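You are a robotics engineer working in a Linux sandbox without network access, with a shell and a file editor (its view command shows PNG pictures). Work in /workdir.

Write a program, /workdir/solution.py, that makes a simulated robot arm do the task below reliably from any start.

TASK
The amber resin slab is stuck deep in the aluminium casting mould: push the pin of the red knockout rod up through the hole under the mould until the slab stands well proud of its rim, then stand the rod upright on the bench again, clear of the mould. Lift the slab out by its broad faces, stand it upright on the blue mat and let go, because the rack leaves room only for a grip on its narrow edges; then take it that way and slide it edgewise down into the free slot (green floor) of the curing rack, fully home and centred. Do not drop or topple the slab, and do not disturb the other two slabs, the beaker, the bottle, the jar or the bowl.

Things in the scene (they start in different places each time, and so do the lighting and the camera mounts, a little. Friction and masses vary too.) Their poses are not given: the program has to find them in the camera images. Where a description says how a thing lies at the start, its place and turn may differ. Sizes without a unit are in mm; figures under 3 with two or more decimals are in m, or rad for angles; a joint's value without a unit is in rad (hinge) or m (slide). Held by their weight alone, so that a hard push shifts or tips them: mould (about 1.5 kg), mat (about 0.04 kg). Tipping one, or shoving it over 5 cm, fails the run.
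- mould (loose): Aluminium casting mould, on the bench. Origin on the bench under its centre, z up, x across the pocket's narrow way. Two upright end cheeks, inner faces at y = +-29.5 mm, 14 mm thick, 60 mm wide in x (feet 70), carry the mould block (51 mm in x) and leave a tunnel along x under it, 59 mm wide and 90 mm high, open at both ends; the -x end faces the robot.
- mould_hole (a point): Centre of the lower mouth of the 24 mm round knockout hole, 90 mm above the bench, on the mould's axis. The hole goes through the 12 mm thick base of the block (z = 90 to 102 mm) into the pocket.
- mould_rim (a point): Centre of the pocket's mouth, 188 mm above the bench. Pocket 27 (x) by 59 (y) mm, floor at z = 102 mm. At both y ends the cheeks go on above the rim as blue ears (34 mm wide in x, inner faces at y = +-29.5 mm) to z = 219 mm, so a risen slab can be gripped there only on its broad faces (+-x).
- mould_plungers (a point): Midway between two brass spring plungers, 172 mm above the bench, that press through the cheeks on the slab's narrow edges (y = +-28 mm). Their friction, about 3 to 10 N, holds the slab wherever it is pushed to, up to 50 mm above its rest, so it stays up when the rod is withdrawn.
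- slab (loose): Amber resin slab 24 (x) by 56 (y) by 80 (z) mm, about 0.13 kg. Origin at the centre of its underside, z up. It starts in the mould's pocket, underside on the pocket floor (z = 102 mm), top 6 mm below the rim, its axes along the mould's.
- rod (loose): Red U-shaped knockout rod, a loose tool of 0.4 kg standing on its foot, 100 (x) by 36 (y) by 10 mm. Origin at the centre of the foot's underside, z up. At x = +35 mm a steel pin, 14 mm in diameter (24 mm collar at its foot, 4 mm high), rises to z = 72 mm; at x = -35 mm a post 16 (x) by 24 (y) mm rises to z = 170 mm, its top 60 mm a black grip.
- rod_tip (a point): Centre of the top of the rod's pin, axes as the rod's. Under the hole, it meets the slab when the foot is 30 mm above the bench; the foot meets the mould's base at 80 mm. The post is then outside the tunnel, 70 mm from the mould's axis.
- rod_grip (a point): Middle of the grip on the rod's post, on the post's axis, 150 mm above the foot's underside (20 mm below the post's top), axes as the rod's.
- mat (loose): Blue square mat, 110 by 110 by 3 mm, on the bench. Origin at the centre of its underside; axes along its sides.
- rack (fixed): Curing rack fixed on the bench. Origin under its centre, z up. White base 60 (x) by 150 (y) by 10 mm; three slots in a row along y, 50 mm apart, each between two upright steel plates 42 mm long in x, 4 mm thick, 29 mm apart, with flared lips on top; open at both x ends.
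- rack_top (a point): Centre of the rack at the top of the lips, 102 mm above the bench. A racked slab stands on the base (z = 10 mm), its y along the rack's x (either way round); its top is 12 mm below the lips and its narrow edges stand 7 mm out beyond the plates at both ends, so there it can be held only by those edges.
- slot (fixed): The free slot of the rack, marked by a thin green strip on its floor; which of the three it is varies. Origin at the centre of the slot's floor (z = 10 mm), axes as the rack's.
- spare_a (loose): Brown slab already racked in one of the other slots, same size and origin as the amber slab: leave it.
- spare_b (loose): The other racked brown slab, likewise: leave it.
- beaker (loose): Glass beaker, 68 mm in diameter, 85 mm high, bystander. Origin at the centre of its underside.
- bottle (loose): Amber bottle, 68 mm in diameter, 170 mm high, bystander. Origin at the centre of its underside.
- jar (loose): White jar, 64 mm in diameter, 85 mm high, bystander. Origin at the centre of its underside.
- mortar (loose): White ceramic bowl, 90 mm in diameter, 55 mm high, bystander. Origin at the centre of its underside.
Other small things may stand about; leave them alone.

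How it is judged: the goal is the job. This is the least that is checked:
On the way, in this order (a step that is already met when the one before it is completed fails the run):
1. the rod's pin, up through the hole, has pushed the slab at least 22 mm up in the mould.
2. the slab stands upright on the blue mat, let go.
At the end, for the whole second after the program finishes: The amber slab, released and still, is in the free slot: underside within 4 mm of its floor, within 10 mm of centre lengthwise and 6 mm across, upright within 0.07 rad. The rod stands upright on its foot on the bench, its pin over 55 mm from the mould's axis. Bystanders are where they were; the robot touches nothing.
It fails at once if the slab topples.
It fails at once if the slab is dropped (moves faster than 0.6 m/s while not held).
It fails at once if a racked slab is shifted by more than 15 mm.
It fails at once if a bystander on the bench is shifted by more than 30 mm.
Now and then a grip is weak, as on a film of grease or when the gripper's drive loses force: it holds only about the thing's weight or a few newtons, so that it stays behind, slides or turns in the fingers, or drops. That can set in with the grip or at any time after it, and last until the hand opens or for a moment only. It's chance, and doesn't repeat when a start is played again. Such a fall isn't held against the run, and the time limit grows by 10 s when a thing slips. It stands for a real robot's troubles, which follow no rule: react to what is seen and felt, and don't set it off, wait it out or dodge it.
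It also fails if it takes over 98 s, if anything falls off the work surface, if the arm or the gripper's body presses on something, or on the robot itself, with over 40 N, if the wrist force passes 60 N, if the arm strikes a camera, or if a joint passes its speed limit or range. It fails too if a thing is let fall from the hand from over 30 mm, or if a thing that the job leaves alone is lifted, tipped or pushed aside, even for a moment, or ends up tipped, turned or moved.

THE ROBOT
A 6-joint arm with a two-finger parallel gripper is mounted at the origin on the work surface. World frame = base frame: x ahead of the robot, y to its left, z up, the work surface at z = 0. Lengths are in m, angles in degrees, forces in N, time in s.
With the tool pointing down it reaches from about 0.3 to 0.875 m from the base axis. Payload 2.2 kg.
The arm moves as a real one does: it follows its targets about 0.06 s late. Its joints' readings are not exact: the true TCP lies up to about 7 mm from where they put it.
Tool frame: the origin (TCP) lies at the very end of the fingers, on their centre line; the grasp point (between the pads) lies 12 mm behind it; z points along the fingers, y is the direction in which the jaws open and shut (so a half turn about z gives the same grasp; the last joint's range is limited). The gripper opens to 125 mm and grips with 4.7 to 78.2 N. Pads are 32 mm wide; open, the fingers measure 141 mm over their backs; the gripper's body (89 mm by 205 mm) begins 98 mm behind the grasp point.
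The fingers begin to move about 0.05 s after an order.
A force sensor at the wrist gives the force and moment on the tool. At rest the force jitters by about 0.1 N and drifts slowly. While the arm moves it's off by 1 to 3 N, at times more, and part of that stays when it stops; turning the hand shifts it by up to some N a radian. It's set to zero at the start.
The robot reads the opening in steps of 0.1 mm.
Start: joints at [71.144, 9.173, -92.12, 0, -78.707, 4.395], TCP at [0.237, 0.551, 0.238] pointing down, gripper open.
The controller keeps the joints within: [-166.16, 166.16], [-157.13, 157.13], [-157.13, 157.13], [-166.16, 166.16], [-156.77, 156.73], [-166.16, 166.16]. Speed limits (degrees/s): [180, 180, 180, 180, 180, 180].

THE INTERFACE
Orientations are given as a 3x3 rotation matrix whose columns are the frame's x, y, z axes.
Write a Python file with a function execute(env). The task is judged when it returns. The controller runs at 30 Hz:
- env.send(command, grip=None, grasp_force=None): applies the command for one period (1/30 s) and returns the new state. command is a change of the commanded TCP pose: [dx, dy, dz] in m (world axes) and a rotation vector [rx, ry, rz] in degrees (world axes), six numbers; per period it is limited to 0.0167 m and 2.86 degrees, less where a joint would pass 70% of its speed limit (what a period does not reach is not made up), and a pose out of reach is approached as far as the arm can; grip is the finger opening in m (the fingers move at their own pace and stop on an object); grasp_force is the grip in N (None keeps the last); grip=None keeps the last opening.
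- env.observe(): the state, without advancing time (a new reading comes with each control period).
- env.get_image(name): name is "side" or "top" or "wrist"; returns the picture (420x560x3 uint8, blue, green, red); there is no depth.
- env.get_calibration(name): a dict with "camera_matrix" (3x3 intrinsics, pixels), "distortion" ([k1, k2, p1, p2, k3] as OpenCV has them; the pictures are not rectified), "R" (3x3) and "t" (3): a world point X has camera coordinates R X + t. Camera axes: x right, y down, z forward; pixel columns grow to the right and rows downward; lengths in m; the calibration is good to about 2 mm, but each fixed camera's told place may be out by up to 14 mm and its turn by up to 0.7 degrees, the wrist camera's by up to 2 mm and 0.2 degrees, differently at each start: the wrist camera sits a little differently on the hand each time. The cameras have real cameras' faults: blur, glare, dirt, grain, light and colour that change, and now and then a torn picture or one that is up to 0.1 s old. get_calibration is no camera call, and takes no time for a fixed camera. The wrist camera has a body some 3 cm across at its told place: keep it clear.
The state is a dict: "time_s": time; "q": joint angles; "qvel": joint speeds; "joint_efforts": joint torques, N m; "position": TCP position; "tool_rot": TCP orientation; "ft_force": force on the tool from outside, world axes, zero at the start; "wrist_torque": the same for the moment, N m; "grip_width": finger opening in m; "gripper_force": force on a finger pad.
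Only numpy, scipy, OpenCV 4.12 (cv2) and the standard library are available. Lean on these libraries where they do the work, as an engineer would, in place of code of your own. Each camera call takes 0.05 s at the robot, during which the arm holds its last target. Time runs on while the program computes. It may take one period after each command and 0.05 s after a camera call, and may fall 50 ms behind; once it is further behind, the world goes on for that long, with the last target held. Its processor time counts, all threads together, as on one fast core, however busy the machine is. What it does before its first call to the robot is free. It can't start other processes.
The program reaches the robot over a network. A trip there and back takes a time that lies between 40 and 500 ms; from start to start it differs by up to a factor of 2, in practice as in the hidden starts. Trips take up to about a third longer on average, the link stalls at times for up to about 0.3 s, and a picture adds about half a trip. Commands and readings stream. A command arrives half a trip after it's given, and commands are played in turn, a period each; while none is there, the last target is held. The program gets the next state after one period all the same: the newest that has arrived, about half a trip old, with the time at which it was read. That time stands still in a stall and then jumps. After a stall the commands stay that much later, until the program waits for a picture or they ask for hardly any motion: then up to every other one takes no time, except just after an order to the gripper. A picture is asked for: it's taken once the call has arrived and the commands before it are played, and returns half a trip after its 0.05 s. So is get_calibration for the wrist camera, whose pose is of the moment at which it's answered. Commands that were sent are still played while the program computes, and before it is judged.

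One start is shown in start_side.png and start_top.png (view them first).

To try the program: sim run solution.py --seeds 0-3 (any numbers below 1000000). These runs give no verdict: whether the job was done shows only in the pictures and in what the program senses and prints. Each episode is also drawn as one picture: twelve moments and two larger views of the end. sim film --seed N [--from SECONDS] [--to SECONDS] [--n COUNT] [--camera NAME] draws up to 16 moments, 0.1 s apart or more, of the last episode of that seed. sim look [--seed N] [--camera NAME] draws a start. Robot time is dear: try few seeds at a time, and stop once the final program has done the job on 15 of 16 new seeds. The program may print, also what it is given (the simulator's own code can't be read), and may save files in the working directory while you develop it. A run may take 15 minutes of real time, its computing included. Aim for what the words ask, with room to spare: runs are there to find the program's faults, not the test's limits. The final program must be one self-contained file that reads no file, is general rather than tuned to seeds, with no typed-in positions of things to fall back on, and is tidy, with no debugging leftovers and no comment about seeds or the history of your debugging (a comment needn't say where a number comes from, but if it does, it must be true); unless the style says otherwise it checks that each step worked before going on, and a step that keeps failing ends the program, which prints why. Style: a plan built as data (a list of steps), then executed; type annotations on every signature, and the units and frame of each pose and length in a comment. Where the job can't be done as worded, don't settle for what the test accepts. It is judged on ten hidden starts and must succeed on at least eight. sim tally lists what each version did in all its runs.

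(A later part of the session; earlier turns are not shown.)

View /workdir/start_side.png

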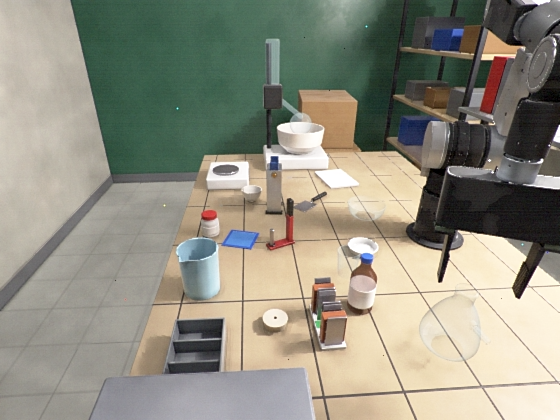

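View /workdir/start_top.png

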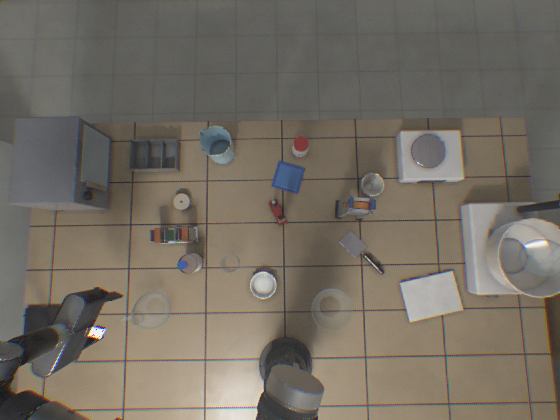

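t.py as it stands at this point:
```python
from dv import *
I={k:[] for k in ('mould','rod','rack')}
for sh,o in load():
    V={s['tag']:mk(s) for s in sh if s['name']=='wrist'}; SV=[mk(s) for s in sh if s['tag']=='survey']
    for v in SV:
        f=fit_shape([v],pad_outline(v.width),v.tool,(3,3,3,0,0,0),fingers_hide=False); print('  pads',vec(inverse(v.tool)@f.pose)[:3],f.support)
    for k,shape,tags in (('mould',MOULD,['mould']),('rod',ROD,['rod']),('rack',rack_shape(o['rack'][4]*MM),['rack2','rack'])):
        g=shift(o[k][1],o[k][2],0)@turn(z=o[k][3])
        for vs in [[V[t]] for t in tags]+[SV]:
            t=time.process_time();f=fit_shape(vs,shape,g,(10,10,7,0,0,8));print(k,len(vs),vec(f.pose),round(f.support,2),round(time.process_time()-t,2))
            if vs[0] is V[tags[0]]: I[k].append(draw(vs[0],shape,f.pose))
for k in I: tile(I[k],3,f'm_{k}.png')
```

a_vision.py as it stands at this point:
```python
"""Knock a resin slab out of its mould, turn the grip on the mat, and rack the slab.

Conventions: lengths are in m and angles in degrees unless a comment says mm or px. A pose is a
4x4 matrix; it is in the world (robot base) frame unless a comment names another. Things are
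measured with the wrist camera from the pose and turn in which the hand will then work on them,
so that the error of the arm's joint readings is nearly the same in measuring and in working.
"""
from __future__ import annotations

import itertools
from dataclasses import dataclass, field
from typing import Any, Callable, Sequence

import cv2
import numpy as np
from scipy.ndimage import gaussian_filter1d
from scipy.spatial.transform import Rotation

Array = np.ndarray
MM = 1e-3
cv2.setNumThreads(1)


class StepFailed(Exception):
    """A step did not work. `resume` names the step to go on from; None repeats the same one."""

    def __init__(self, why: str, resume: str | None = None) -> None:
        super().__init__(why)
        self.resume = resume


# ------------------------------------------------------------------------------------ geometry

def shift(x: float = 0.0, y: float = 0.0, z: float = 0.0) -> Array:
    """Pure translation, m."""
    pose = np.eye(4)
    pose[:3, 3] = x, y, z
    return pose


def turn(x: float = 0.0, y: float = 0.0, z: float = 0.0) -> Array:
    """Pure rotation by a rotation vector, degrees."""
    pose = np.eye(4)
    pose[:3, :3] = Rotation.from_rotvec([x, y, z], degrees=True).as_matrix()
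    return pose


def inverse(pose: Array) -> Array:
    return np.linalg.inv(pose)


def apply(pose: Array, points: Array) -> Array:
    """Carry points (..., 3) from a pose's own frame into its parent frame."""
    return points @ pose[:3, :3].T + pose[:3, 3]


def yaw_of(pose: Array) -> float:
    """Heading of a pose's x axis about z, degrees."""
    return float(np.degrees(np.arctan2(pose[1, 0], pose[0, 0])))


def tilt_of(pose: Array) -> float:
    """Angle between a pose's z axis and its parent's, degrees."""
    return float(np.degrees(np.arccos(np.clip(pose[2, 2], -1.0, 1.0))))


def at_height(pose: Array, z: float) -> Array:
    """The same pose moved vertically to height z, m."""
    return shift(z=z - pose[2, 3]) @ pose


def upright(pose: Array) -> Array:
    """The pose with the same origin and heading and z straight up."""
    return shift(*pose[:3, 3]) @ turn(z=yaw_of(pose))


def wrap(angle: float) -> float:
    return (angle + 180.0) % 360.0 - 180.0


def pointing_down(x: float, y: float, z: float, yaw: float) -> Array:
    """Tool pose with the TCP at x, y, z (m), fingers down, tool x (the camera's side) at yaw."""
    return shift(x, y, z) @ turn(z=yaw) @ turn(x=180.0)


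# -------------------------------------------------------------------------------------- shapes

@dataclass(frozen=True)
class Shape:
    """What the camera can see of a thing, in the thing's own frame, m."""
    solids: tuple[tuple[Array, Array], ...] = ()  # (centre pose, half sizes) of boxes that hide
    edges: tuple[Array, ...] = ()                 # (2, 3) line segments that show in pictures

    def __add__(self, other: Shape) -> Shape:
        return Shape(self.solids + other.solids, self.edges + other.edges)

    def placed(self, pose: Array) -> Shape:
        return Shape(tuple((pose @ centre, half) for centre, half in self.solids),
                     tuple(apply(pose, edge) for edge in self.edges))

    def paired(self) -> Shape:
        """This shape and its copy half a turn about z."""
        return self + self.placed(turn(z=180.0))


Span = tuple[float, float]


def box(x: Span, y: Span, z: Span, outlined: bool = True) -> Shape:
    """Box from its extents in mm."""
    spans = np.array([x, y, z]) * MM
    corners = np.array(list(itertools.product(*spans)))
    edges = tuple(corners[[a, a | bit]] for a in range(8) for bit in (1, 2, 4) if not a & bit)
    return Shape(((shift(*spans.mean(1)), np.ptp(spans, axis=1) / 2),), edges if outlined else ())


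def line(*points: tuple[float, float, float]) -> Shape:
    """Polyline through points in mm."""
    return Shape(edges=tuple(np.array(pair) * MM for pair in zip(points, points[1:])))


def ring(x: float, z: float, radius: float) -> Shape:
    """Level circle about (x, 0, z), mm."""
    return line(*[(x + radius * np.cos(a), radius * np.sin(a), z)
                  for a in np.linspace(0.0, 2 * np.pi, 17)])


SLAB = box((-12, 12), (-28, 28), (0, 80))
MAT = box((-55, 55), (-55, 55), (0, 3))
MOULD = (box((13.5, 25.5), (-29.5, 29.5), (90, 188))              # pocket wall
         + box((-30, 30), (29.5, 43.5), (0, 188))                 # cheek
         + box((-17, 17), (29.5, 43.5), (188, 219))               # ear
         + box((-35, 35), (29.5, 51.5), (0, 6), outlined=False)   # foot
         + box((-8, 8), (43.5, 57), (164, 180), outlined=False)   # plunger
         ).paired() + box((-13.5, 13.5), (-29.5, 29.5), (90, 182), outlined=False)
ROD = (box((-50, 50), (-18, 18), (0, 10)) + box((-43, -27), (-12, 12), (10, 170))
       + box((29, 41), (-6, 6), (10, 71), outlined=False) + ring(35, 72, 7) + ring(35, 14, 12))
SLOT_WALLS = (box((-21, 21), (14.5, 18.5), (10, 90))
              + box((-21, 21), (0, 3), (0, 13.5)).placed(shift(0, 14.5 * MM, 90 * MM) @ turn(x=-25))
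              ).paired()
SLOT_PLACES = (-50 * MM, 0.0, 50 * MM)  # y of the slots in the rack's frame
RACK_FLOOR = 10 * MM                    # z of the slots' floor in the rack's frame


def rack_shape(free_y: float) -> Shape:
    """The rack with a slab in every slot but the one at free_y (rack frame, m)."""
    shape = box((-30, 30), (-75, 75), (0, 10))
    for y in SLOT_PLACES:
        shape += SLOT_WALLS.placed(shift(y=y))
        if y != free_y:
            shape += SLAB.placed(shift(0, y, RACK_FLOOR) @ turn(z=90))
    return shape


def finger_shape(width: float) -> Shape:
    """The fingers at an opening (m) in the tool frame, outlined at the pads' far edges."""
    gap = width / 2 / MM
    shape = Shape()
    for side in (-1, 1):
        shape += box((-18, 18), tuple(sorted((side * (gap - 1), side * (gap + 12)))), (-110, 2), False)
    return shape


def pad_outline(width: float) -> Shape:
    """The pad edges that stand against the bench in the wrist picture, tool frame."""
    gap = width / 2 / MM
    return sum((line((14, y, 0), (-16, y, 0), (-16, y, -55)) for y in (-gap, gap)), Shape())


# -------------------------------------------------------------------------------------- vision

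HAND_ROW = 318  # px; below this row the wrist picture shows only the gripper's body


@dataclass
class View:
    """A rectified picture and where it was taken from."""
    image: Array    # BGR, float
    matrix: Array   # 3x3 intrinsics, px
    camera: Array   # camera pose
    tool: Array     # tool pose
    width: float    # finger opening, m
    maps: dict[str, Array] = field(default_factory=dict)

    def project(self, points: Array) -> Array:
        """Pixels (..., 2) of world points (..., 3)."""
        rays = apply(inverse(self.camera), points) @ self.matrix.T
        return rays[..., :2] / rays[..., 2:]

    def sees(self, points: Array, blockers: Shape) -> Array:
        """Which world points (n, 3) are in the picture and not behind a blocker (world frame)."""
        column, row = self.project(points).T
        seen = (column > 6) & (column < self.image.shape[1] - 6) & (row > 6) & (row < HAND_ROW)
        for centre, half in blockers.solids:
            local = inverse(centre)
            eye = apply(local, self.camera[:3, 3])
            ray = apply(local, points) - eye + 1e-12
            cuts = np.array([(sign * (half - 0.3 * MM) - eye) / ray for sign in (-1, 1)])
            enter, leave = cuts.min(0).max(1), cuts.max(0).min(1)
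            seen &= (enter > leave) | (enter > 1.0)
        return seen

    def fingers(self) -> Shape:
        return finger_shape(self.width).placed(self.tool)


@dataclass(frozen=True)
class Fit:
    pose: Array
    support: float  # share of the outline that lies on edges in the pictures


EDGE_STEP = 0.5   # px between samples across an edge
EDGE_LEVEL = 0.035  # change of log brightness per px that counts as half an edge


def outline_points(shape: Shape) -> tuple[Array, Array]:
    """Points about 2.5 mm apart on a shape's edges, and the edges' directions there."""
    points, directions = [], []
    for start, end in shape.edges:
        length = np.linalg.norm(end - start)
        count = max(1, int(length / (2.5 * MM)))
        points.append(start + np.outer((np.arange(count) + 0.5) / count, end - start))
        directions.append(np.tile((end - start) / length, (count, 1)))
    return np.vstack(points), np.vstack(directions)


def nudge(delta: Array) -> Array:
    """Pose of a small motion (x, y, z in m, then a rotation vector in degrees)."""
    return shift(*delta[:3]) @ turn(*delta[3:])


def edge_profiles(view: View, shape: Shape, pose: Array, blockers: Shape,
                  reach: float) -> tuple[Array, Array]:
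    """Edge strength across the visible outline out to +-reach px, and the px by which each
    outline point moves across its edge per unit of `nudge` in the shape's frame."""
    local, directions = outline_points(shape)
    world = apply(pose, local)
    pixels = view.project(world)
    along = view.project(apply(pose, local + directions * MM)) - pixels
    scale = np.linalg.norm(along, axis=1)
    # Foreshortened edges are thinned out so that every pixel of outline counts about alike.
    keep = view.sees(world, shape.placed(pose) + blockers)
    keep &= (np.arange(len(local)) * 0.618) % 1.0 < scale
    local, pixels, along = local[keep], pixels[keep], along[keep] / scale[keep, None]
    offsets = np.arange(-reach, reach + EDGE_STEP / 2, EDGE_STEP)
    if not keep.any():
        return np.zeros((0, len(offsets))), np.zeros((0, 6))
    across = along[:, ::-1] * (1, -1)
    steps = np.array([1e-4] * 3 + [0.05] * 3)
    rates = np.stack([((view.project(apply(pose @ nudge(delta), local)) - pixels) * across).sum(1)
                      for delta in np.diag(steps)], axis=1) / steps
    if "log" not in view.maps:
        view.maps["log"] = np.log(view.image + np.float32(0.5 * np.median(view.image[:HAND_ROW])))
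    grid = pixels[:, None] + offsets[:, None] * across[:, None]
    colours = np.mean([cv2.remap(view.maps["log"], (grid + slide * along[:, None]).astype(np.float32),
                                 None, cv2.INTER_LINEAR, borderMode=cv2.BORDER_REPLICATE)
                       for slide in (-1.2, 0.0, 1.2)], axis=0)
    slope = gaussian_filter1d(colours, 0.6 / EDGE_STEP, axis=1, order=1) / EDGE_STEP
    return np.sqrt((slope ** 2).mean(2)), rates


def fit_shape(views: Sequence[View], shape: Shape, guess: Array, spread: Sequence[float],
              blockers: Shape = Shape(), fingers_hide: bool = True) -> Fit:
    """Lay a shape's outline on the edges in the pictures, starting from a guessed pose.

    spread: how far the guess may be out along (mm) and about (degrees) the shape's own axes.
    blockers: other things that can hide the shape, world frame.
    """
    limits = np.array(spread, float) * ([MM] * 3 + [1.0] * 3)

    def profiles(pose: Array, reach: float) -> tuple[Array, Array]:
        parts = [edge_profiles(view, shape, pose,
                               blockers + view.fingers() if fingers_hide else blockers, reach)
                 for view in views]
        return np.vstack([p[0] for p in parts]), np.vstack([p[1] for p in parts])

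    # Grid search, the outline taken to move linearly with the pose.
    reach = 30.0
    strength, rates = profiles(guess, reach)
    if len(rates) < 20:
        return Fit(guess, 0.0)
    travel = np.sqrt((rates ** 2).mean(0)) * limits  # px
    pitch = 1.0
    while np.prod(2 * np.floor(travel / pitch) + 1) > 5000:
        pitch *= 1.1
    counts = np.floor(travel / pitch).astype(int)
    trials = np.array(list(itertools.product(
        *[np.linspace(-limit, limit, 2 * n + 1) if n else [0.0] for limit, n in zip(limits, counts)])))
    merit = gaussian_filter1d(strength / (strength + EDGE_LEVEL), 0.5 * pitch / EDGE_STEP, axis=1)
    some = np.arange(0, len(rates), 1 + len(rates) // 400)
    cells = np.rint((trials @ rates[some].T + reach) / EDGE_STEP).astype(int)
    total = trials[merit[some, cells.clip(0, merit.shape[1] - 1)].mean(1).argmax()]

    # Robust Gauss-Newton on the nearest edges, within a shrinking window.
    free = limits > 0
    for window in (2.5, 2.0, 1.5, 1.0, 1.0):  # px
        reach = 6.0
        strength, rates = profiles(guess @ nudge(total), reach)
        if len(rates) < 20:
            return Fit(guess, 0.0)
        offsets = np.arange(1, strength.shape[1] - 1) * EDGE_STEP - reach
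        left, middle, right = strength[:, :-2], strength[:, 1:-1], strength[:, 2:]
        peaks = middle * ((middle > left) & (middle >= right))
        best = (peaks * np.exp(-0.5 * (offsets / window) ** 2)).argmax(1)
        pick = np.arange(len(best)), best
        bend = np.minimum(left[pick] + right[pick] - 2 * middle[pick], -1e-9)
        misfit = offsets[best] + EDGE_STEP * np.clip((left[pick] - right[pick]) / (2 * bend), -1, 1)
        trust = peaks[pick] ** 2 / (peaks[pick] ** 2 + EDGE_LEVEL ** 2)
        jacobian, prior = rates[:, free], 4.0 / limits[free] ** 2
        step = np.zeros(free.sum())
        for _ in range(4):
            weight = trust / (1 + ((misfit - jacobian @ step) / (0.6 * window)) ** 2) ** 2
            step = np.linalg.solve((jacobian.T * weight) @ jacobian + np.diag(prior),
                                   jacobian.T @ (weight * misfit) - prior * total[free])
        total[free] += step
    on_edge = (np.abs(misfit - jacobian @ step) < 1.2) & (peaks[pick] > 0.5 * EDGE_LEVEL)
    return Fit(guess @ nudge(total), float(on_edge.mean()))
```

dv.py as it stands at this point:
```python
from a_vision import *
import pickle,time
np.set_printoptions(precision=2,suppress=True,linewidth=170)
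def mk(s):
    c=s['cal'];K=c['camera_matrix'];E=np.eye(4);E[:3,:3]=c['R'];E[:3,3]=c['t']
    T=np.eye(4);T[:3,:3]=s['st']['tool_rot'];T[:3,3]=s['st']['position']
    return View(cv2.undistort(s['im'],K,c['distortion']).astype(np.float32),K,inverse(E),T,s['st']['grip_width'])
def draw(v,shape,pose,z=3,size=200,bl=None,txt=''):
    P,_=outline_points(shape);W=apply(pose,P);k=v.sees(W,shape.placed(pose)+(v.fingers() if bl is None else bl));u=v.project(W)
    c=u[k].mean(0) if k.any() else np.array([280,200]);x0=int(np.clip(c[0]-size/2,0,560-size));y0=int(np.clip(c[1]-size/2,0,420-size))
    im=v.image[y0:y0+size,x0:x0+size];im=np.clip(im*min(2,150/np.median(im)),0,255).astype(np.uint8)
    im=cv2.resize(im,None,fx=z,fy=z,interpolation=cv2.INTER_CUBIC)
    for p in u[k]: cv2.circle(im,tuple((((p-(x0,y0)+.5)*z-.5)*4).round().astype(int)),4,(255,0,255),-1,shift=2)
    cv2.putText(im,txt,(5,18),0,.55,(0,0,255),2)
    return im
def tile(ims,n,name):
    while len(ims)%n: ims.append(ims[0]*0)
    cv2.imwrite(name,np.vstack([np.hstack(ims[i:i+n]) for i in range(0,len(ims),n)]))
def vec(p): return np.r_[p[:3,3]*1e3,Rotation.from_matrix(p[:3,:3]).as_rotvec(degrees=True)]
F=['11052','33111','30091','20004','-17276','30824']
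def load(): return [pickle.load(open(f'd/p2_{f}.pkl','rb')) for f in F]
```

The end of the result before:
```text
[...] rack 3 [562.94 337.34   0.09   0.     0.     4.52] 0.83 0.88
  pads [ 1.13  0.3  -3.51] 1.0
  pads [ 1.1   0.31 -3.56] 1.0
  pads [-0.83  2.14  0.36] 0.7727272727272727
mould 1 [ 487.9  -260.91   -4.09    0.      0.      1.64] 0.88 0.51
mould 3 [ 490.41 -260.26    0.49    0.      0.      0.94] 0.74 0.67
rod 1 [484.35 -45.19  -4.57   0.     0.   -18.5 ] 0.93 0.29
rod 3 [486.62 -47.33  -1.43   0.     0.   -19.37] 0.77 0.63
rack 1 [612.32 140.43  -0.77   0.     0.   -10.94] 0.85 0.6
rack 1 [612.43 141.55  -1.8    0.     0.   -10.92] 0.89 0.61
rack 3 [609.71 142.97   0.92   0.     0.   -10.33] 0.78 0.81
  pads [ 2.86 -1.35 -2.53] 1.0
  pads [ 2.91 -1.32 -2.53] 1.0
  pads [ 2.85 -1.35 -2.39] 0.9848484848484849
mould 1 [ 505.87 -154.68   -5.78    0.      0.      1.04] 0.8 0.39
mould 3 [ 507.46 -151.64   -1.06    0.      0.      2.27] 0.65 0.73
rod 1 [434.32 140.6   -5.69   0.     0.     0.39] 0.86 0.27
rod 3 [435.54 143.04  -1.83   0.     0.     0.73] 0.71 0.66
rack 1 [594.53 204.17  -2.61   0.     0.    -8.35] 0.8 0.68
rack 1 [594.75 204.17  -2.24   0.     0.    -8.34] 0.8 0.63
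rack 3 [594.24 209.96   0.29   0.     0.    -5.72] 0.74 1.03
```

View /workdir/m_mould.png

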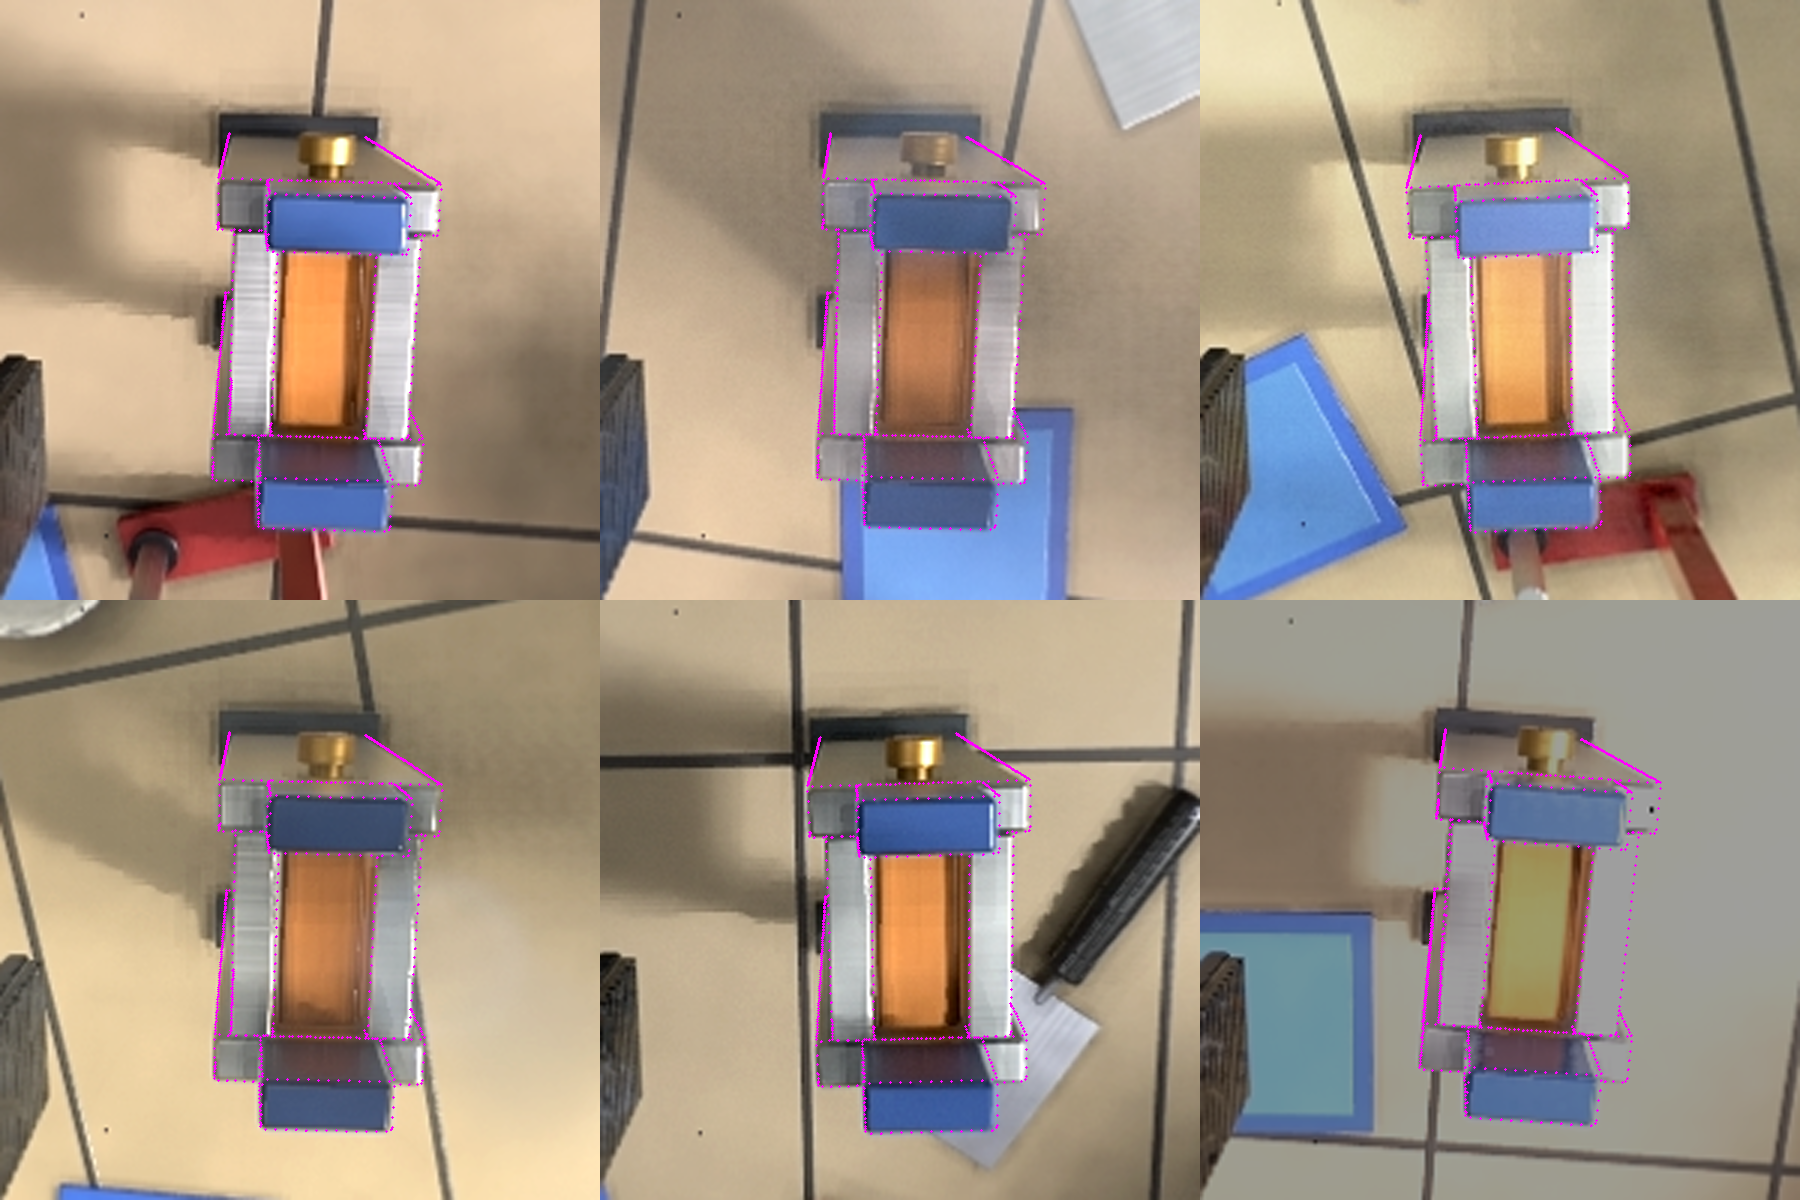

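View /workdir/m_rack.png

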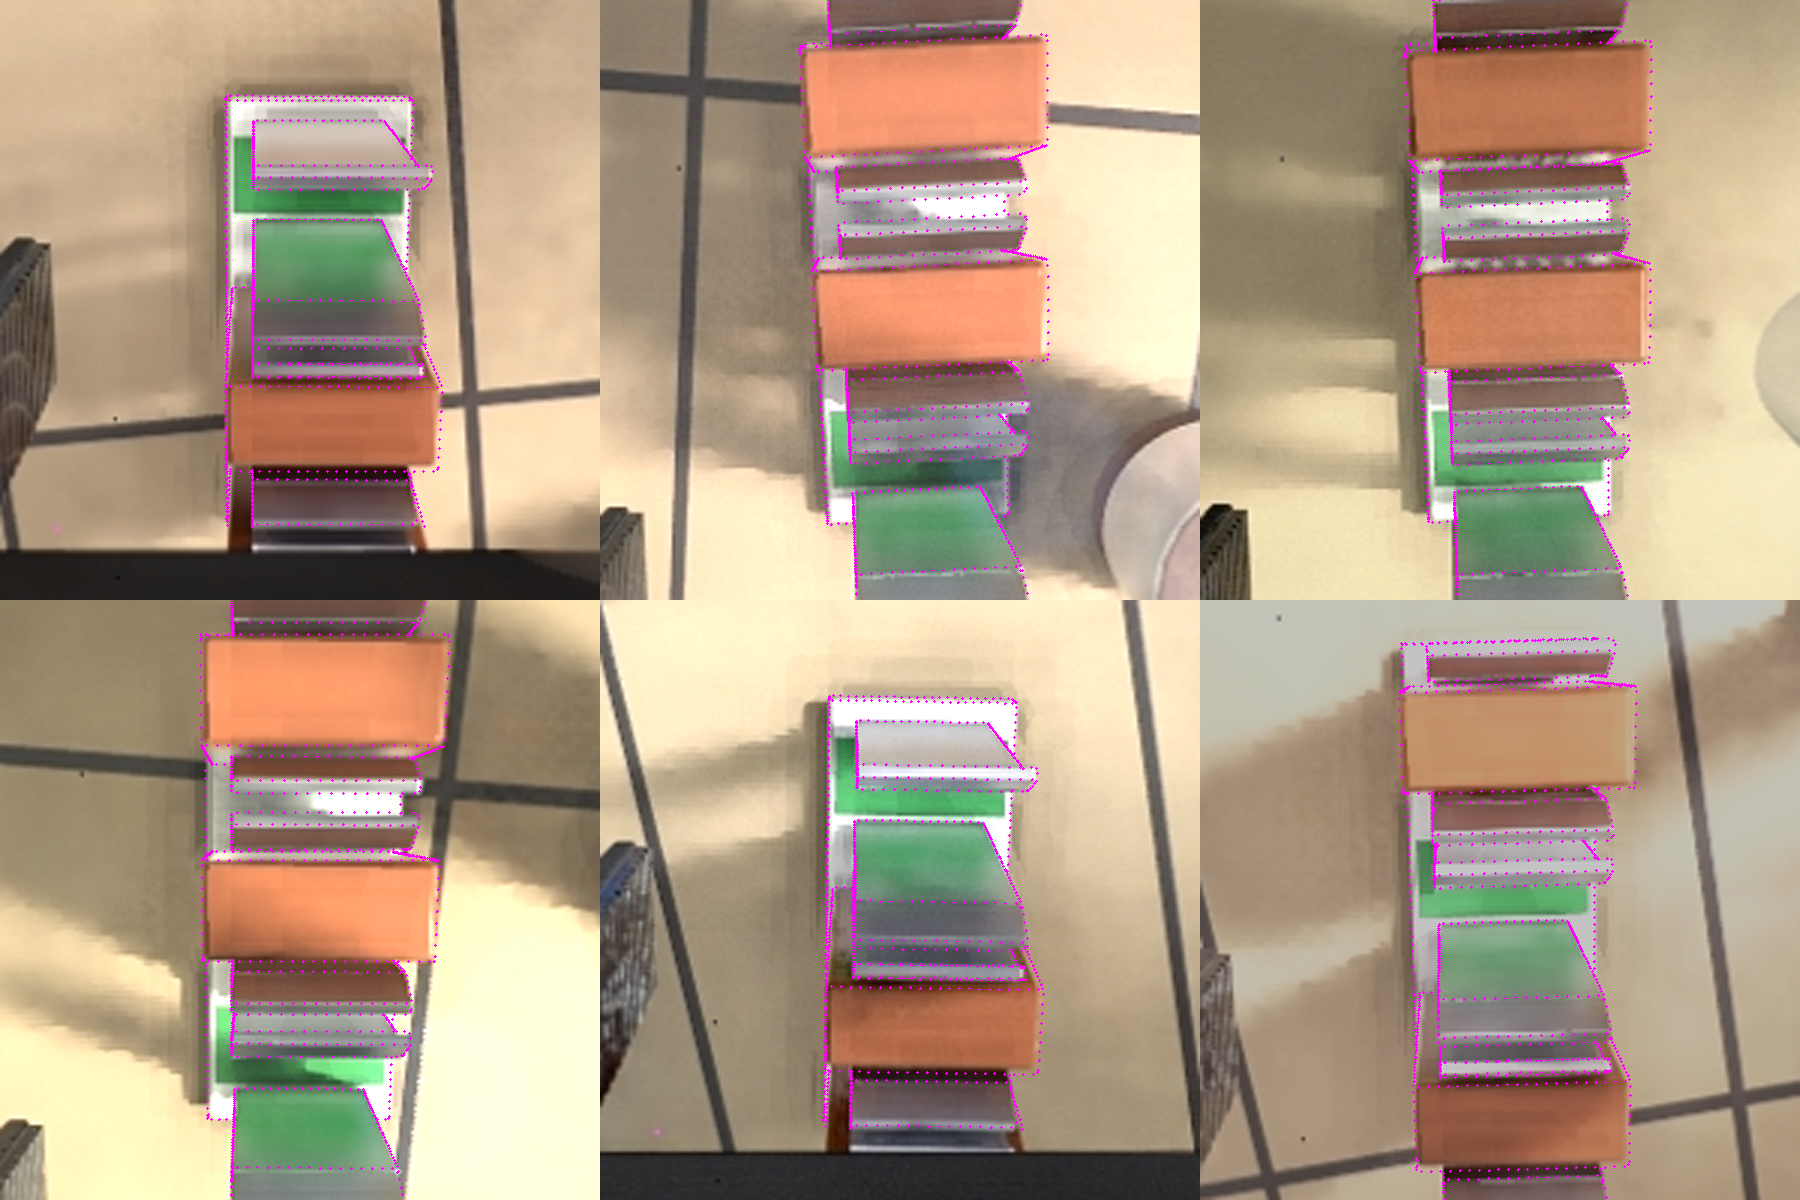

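```bash
cd /workdir; python3 - <<'E'
s=open('a_vision.py').read()
a=s.index('def box('); b=s.index('def line(')
s=s[:a]+'''def box(x: Span, y: Span, z: Span, outlined: bool = True, inset: float = INSET) -> Shape:
    """Box from its extents in mm. Rounded edges show `inset` mm inside the sharp ones."""
    spans = np.array([x, y, z]) * MM
    corners = np.array(list(itertools.product(*(spans + np.array([inset, -inset]) * MM))))
    edges = tuple(corners[[a, a | bit]] for a in range(8) for bit in (1, 2, 4) if not a & bit)
    half = np.ptp(spans, axis=1) / 2 - (inset + 0.2) * MM
    return Shape(((shift(*spans.mean(1)), half),), edges if outlined else ())


'''+s[b:]
s=s.replace("Span = tuple[float, float]\n","Span = tuple[float, float]\nimport os\nINSET=float(os.environ.get('INSET',0.3));GAM=float(os.environ.get('GAM',1))\n")
s=s.replace("line((14, y, 0), (-16, y, 0), (-16, y, -55))","line((13, y, -3), (-15, y, -3), (-15, y, -55))")
a=s.index('        for centre, half in blockers.solids'); b=s.index('    def fingers')
s=s[:a]+'''        for centre, half in blockers.solids:
            eye = (self.camera[:3, 3] - centre[:3, 3]) @ centre[:3, :3]
            rays = centre[:3, :3].T @ (points - self.camera[:3, 3]).T + 1e-12
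            near, far = (-half - eye)[:, None] / rays, (half - eye)[:, None] / rays
            enter, leave = np.minimum(near, far).max(0), np.maximum(near, far).min(0)
            seen &= (enter > leave) | (enter > 1.0)
        return seen

'''+s[b:]
a=s.index('EDGE_STEP = '); b=s.index('    # Grid search')
s=s[:a]+'''EDGE_STEP = 0.5     # px between samples across an edge
EDGE_LEVEL = 0.035  # relative change of brightness per px that counts as half an edge


def nudge(delta: Array) -> Array:
    """Pose of a small motion (x, y, z in m, then a rotation vector in degrees)."""
    return shift(*delta[:3]) @ turn(*delta[3:])


def edge_profiles(view: View, shape: Shape, pose: Array, blockers: Shape,
                  reach: float) -> tuple[Array, Array]:
    """Edge strength across the visible outline out to +-reach px, and the px by which each
    outline point moves across its edge per unit of `nudge` in the shape's frame."""
    local, directions = shape.outline
    world = apply(pose, local)
    pixels = view.project(world)
    along = view.project(apply(pose, local + directions * MM)) - pixels
    scale = np.linalg.norm(along, axis=1)
    # Foreshortened edges are thinned out so that every pixel of outline counts about alike.
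    keep = (np.arange(len(local)) * 0.618) % 1.0 < scale
    keep[keep] = view.sees(world[keep], Shape(shape.solids).placed(pose) + blockers)
    local, pixels, along = local[keep], pixels[keep], along[keep] / scale[keep, None]
    offsets = np.arange(-reach, reach + EDGE_STEP / 2, EDGE_STEP)
    if not keep.any():
        return np.zeros((0, len(offsets))), np.zeros((0, 6))
    across = along[:, ::-1] * (1, -1)
    steps = np.array([1e-4] * 3 + [0.05] * 3)
    rates = np.stack([((view.project(apply(pose @ nudge(delta), local)) - pixels) * across).sum(1)
                      for delta in np.diag(steps)], axis=1) / steps
    grid = (pixels[:, None] + offsets[:, None] * across[:, None]).astype(np.float32)
    colours = sum(cv2.remap(view.image**GAM, grid + np.float32(slide * along[:, None]), None,
                            cv2.INTER_LINEAR, borderMode=cv2.BORDER_REPLICATE)
                  for slide in (-1.2, 0.0, 1.2)) / 3
    slope = np.gradient(cv2.GaussianBlur(colours, (7, 1), 0.5 / EDGE_STEP), EDGE_STEP, axis=1)
    level = colours.mean((1, 2)) + 0.5 * view.brightness**GAM
    return np.sqrt((slope ** 2).mean(2)) / level[:, None]/GAM, rates


def fit_shape(views: Sequence[View], shape: Shape, guess: Array, spread: Sequence[float],
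              blockers: Shape = Shape(), fingers_hide: bool = True) -> Fit:
    """Lay a shape's outline on the edges in the pictures, starting from a guessed pose.

    spread: how far the guess may be out along (mm) and about (degrees) the shape's own axes.
    blockers: other things that can hide the shape, world frame.
    """
    limits = np.array(spread, float) * ([MM] * 3 + [1.0] * 3)

    def profiles(pose: Array, reach: float) -> tuple[Array, Array]:
        parts = [edge_profiles(view, shape, pose,
                               blockers + view.fingers() if fingers_hide else blockers, reach)
                 for view in views]
        return np.vstack([p[0] for p in parts]), np.vstack([p[1] for p in parts])

'''+s[b:]
s=s.replace('''    def paired(self)''','''    @cached_property
    def outline(self) -> tuple[Array, Array]:
        """Points about 2.5 mm apart on the edges, and the edges' directions there."""
        points, directions = [], []
        for start, end in self.edges:
            length = np.linalg.norm(end - start)
            count = max(1, int(length / (2.5 * MM)))
            points.append(start + np.outer((np.arange(count) + 0.5) / count, end - start))
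            directions.append(np.tile((end - start) / length, (count, 1)))
        return np.vstack(points), np.vstack(directions)

    def paired(self)''')
s=s.replace('''    maps: dict[str, Array] = field(default_factory=dict)
''','''
    @cached_property
    def brightness(self) -> float:
        return float(np.median(self.image[:HAND_ROW:4, ::4]))
''')
s=s.replace("from typing","from functools import cached_property\nfrom typing")
s=s.replace("(2.5, 2.0, 1.5, 1.0, 1.0)","(2.5, 1.5, 1.0, 1.0)")
open('a_vision.py','w').write(s)
E
sed -i 's/P,_=outline_points(shape)/P,_=shape.outline/' dv.py
cat > t.py <<'E'
from dv import *
import dataclasses
Z=[];t=time.process_time()
for sh,o in load():
    V={s['tag']:mk(s) for s in sh if s['name']=='wrist'}; SV=[mk(s) for s in sh if s['tag']=='survey']
    f=fit_shape([dataclasses.replace(v,camera=inverse(v.tool)@v.camera,tool=np.eye(4)) for v in SV],pad_outline(SV[0].width),np.eye(4),(3,3,2,0,0,0),fingers_hide=False); z=list(vec(f.pose)[:3])
    for k,shape,tags in (('mould',MOULD,['mould']),('rod',ROD,['rod']),('rack',rack_shape(o['rack'][4]*MM),['rack2','rack'])):
        g=shift(o[k][1],o[k][2],0)@turn(z=o[k][3])
        for vs in [[V[t]] for t in tags]+[SV]:
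            f=fit_shape(vs,shape,g,(10,10,7,0,0,8));z.append(vec(f.pose)[2])
    Z.append(z)
print(np.array(Z));print(np.mean(Z,0),time.process_time()-t)
E
for c in "0 1" "0.4 1" "0 2" "0.4 2"; do set -- $c; echo $c; INSET=$1 GAM=$2 python3 t.py; done
```

```text
0 1
[[ 0.13  0.2  -0.83 -4.16 -2.38 -4.79  1.76 -1.05 -0.97 -2.02]
 [ 0.1   1.09 -0.49 -4.93 -0.71 -4.61  1.   -1.59 -2.82 -0.94]
 [-1.48  0.93  0.25 -4.79  4.86 -7.49 -1.5  -2.45 -3.87  1.14]
 [-1.24  0.49 -1.12 -4.13  1.32 -5.89 -1.13 -1.4  -2.89 -0.15]
 [ 0.03  0.25 -0.77 -4.34  0.48 -4.43 -1.45 -0.66 -1.44  0.88]
 [ 1.81 -1.36  0.27 -5.62 -4.51 -5.5  -1.5  -2.64 -5.89  0.25]]
[-0.11  0.27 -0.45 -4.66 -0.16 -5.45 -0.47 -1.63 -2.98 -0.14] 13.110548316
0.4 1
[[ 0.13  0.2  -0.83 -3.18 -1.15 -4.32  3.16 -2.66 -0.73 -1.8 ]
 [ 0.1   1.09 -0.49 -2.56 -0.8  -2.36  1.26 -0.45 -3.58  1.93]
 [-1.48  0.93  0.25 -3.66  4.17 -5.05 -0.27 -2.81 -5.82  0.72]
 [-1.24  0.49 -1.12 -2.6   1.91 -3.22  1.11  0.    0.7   0.18]
 [ 0.03  0.25 -0.77 -1.49  1.09 -3.63 -1.39 -0.67 -1.97  0.74]
 [ 1.81 -1.36  0.27 -4.4  -1.88 -5.15 -0.02 -4.17 -2.71  0.17]]
[-0.11  0.27 -0.45 -2.98  0.55 -3.95  0.64 -1.79 -2.35  0.32] 16.352908414999998
0 2
[[-0.04  0.21 -0.53 -4.31 -1.81 -4.66  1.36 -1.02 -2.92 -1.22]
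 [-0.02  1.1  -0.34 -4.68 -1.4  -4.14  1.33 -1.5  -2.6  -0.84]
 [-1.64  0.95  0.54 -5.21  5.32 -7.4  -0.52 -2.25 -3.52  0.91]
 [-1.36  0.51 -0.98 -3.89  0.88 -5.38 -1.56 -1.12 -2.64 -0.38]
 [-0.17  0.26 -0.42 -5.87  0.23 -4.49 -1.3  -0.63 -0.83  0.78]
 [ 1.68 -1.38  0.51 -5.41 -1.19 -5.5  -0.83 -2.63 -6.35  0.32]]
[-0.26  0.28 -0.2  -4.89  0.34 -5.26 -0.25 -1.53 -3.14 -0.07] 17.131035234
0.4 2
[[-0.04  0.21 -0.53 -3.76 -1.62 -4.81  3.06 -1.7  -0.38 -1.4 ]
 [-0.02  1.1  -0.34 -2.48 -0.8  -1.49  1.43 -0.54 -2.25  2.64]
 [-1.64  0.95  0.54 -4.16  4.26 -4.89  0.35 -2.65 -5.66  0.74]
 [-1.36  0.51 -0.98 -2.17  1.72 -2.4   1.22 -0.27  0.59  0.68]
 [-0.17  0.26 -0.42 -1.8   0.32 -3.53 -1.41  0.48 -1.05  0.89]
 [ 1.68 -1.38  0.51 -4.89 -1.89 -4.61  3.26 -3.88 -3.11 -0.17]]
[-0.26  0.28 -0.2  -3.21  0.33 -3.62  1.32 -1.43 -1.98  0.56] 15.624844762999999
```

```bash
cd /workdir; python3 - <<'E'
s=open('a_vision.py').read()
s=s.replace("import os\nINSET=float(os.environ.get('INSET',0.3));GAM=float(os.environ.get('GAM',1))\n","")
s=s.replace("inset: float = INSET","inset: float = 0.4").replace("**GAM","").replace("/GAM","")
s=s.replace("SLAB = box((-12, 12), (-28, 28), (0, 80))","SLAB = box((-12, 12), (-28, 28), (0, 80), inset=0.5)")
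s=s.replace("(-55, 55), (0, 3))","(-55, 55), (0, 3), inset=0)").replace("(14.5, 18.5), (10, 90))","(14.5, 18.5), (10, 90), inset=0)")
s=s.replace("box((-21, 21), (0, 3), (0, 13.5)).placed(","box((-21, 21), (0, 3), (0, 13.5), inset=0)\n              .placed(").replace("(-75, 75), (0, 10))","(-75, 75), (0, 10), inset=0)")
s=s.replace("from dataclasses import dataclass, field","from dataclasses import dataclass, field, replace")
s=s.replace("from scipy.ndimage import gaussian_filter1d","from scipy.ndimage import gaussian_filter1d, uniform_filter1d")
s=s.replace('''    def fingers(self)''','''    @cached_property
    def colours(self) -> dict[str, Array]:
        """How much (0 to 1) each pixel is of each named colour; "open" is where the hand is not."""
        def ramp(value: Array, low: float, high: float) -> Array:
            return np.clip((value - low) / (high - low), 0.0, 1.0)

        b, g, r = cv2.split(cv2.GaussianBlur(self.image, (0, 0), 0.8))
        clear = np.ones_like(b)
        clear[HAND_ROW:] = 0.0
        for centre, half in self.fingers().solids:
            corners = apply(centre, half * np.array(list(itertools.product((-1, 1), repeat=3))))
            cv2.fillConvexPoly(clear, cv2.convexHull(self.project(corners).astype(np.int32)), 0.0)
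        maps = {"blue": ramp((b - r) / (b + r + 20), 0.02, 0.18),
                "red": ramp((r - g - 1.5 * np.abs(g - b)) / (r + g + 20), 0.04, 0.18),
                "orange": np.minimum(ramp((r - g) / (r + g + 20), 0.08, 0.15),
                                     ramp((g - b) / (np.abs(r - b) + 10), 0.1, 0.22)),
                "green": ramp((g - np.maximum(r, b)) / (g + r + 20), 0.02, 0.1),
                "dark": ramp(-np.maximum(r, g) / self.brightness, -0.9, -0.55),
                "open": 1.0}
        return {name: clear * share for name, share in maps.items()}

    def fingers(self)''')
s+='''
# A map of the bench within the arm's reach: world x along its columns, y along its rows.
MAP_CELL = 3 * MM
MAP_ORIGIN = (0.25, -0.50)  # world x, y of the first cell, m
MAP_SIZE = (200, 350)       # cells
KERNEL_X, KERNEL_Y = np.meshgrid(*[np.arange(-28, 29) * MAP_CELL / MM] * 2)  # mm from the centre


@dataclass(frozen=True)
class Patch:
    """Level rectangles (x, y, length, width; mm, the thing's frame) of a colour at height z (mm)."""
    colour: str
    z: float
    rectangles: tuple[tuple[float, float, float, float], ...]
    weight: float = 1.0

    def kernel(self, yaw: float) -> Array:
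        """Filter that answers 1 where the rectangles have the colour and their border has not."""
        cos, sin = np.cos(np.radians(yaw)), np.sin(np.radians(yaw))
        u, v = cos * KERNEL_X + sin * KERNEL_Y, cos * KERNEL_Y - sin * KERNEL_X
        distance = np.min([np.maximum(abs(u - x) - length / 2, abs(v - y) - width / 2)
                           for x, y, length, width in self.rectangles], axis=0)
        inside, border = distance < 0, (distance > 2) & (distance < 12)
        return np.float32(inside / inside.sum() - border / border.sum())


def to_map(view: View, picture: Array, z: float) -> Array:
    """A picture cast onto the map at height z, m."""
    plane = np.array([[MAP_CELL, 0, MAP_ORIGIN[0]], [0, MAP_CELL, MAP_ORIGIN[1]], [0, 0, z], [0, 0, 1]])
    return cv2.warpPerspective(picture, view.matrix @ inverse(view.camera)[:3] @ plane, MAP_SIZE,
                               flags=cv2.INTER_LINEAR | cv2.WARP_INVERSE_MAP)


def map_peak(scores: Array, yaw: float = 0.0) -> Fit:
    _, score, _, (column, row) = cv2.minMaxLoc(scores)
    return Fit(shift(MAP_ORIGIN[0] + column * MAP_CELL, MAP_ORIGIN[1] + row * MAP_CELL) @ turn(z=yaw),
               score)


def find_patches(views: Sequence[View], patches: Sequence[Patch], yaws: Sequence[float]) -> Fit:
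    """Best place and turn on the bench for a thing known by its coloured patches."""
    planes = [sum(to_map(view, view.colours[patch.colour], patch.z * MM) for view in views)
              / np.maximum(sum(to_map(view, view.colours["open"], patch.z * MM) for view in views), 1)
              for patch in patches]
    total = sum(patch.weight for patch in patches)
    return max((map_peak(sum(cv2.filter2D(plane, -1, patch.kernel(yaw)) * patch.weight / total
                             for patch, plane in zip(patches, planes)), yaw) for yaw in yaws),
               key=lambda fit: fit.support)


def find_rim(views: Sequence[View], radius: float, z: float) -> Fit:
    """Best place on the bench for a vessel with a round rim (radius and height in mm)."""
    band = np.exp(-0.5 * ((np.hypot(KERNEL_X, KERNEL_Y) - radius) / 2.0) ** 2)
    angle = 2 * np.arctan2(KERNEL_Y, KERNEL_X)
    scores = np.zeros(MAP_SIZE[::-1], np.float32)
    for view in views:
        plane = to_map(view, np.log(view.image[..., 0] + 20), z * MM)
        dx, dy = (cv2.Sobel(plane, -1, *order, scale=1 / 8) for order in ((1, 0), (0, 1)))
        weight = to_map(view, view.colours["open"], z * MM) / (dx ** 2 + dy ** 2 + 0.01 ** 2)
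        for pattern, wave in ((dx ** 2 - dy ** 2, np.cos(angle)), (2 * dx * dy, np.sin(angle))):
            scores += cv2.filter2D(pattern * weight, -1, np.float32(band * wave / band.sum()))
    return map_peak(scores / len(views))


MAT_PATCHES = (Patch("blue", 3, ((0, 0, 110, 110),)),)
MOULD_PATCHES = (Patch("blue", 212, ((0, 36.5, 34, 14), (0, -36.5, 34, 14))),
                 Patch("orange", 182, ((0, 0, 24, 50),), 0.6))
ROD_PATCHES = (Patch("red", 10, ((0, 0, 100, 36),)), Patch("dark", 165, ((-35, 0, 16, 24),), 0.4))
BOTTLE_PATCHES = (Patch("blue", 166, ((0, 0, 26, 26),)),)


def rack_patches(free_y: float) -> tuple[Patch, ...]:
    """The two brown slabs and the green floor, if the free slot is at free_y (rack frame, m)."""
    return (Patch("orange", 88, tuple((0, y / MM, 56, 24) for y in SLOT_PLACES if y != free_y)),
            Patch("green", 10, ((0, free_y / MM, 50, 22),), 0.6))

'''
open('a_vision.py','w').write(s)
E
cat > t.py <<'E'
from dv import *
ims=[]
for sh,o in load():
    SV=[mk(s) for s in sh if s['tag']=='survey']
    t=time.process_time()
    for k,p,y in (('mat',MAT_PATCHES,range(-45,45,6)),('mould',MOULD_PATCHES,range(-60,61,6)),('rod',ROD_PATCHES,range(-180,180,8)),('bottle',BOTTLE_PATCHES,[0]))+tuple(('rack',rack_patches(y),range(-60,61,6)) for y in SLOT_PLACES):
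        f=find_patches(SV,p,y); print(k,vec(f.pose)[[0,1,5]],round(f.support,2),end='; ')
    print(time.process_time()-t)
    for r,z in ((34,85),(32,85),(30,85),(45,55),(43,55),(41,55),(43,45)):
        f=find_rim(SV,r,z); print('  rim',r,z,vec(f.pose)[:2],round(f.support,2),end='')
    print()
E
python3 t.py
```

```text
mat [673.  76.  15.] 0.95; mould [ 535. -134.    6.] 0.81; rod [556.  13.  20.] 0.74; bottle [409. 364.   0.] 0.91; rack [577. 265.  -6.] 0.61; rack [574. 217.   0.] 0.39; rack [580. 316.  -6.] 0.51; 1.2212393730000002
  rim 34 85 [574. 214.] 0.46  rim 32 85 [409. 361.] 0.44  rim 30 85 [409. 361.] 0.43  rim 45 55 [574. 223.] 0.43  rim 43 55 [571. 211.] 0.47  rim 41 55 [574. 214.] 0.49  rim 43 45 [571. 211.] 0.49
mat [520. -32.   9.] 0.95; mould [ 574. -164.   12.] 0.77; rod [454.  91.  -4.] 0.42; bottle [355. 421.   0.] 0.61; rack [457. 310.   6.] 0.42; rack [451. 409.   0.] 0.32; rack [454. 358.   6.] 0.52; 1.244410154
  rim 34 85 [433. 187.] 0.5  rim 32 85 [433. 187.] 0.52  rim 30 85 [433. 187.] 0.46  rim 45 55 [526. -17.] 0.37  rim 43 55 [610. 376.] 0.39  rim 41 55 [619. 382.] 0.4  rim 43 45 [619. 385.] 0.43
mat [616. -26.   9.] 0.96; mould [ 472. -116.  -12.] 0.87; rod [466.  34.  -4.] 0.71; bottle [370. 373.   0.] 0.88; rack [508. 115.   0.] 0.54; rack [505. 214.   0.] 0.42; rack [508. 163.   0.] 0.7; 1.2211085319999997
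  rim 34 85 [400. 184.] 0.43  rim 32 85 [748. -77.] 0.47  rim 30 85 [751. -80.] 0.56  rim 45 55 [742. -77.] 0.44  rim 43 55 [742. -68.] 0.44  rim 41 55 [748. -77.] 0.42  rim 43 45 [742. -74.] 0.46
mat [673.  10. -15.] 0.96; mould [ 571. -212.  -12.] 0.73; rod [586. 103.  36.] 0.62; bottle [439. 313.   0.] 0.92; rack [568. 289.   6.] 0.55; rack [562. 388.   0.] 0.43; rack [565. 340.   0.] 0.68; 1.095529118
  rim 34 85 [436. 310.] 0.54  rim 32 85 [436. 313.] 0.58  rim 30 85 [436. 313.] 0.53  rim 45 55 [ 655. -353.] 0.4  rim 43 55 [ 655. -353.] 0.37  rim 41 55 [313.  82.] 0.35  rim 43 45 [307.  79.] 0.36
mat [676. -41.   9.] 0.95; mould [ 490. -263.    0.] 0.52; rod [487. -47. -20.] 0.75; bottle [421. 322.   0.] 0.92; rack [610. 142. -12.] 0.66; rack [601.  94. -12.] 0.4; rack [622. 193. -12.] 0.54; 1.0818168630000002
  rim 34 85 [379. 196.] 0.52  rim 32 85 [379. 196.] 0.52  rim 30 85 [379. 196.] 0.48  rim 45 55 [613. 379.] 0.43  rim 43 55 [610. 379.] 0.46  rim 41 55 [610. 379.] 0.46  rim 43 45 [610. 379.] 0.5
mat [616. -47.   3.] 0.76; mould [ 505. -152.    0.] 0.5; rod [439. 145.   4.] 0.58; bottle [382. 361.   0.] 0.88; rack [601. 259.  -6.] 0.39; rack [595. 211. -12.] 0.55; rack [586. 160. -12.] 0.3; 1.079387069000001
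  rim 34 85 [442. 223.] 0.45  rim 32 85 [442. 226.] 0.47  rim 30 85 [589. 163.] 0.49  rim 45 55 [ 676. -347.] 0.4  rim 43 55 [613. 379.] 0.42  rim 41 55 [619. 391.] 0.44  rim 43 45 [613. 391.] 0.46
```

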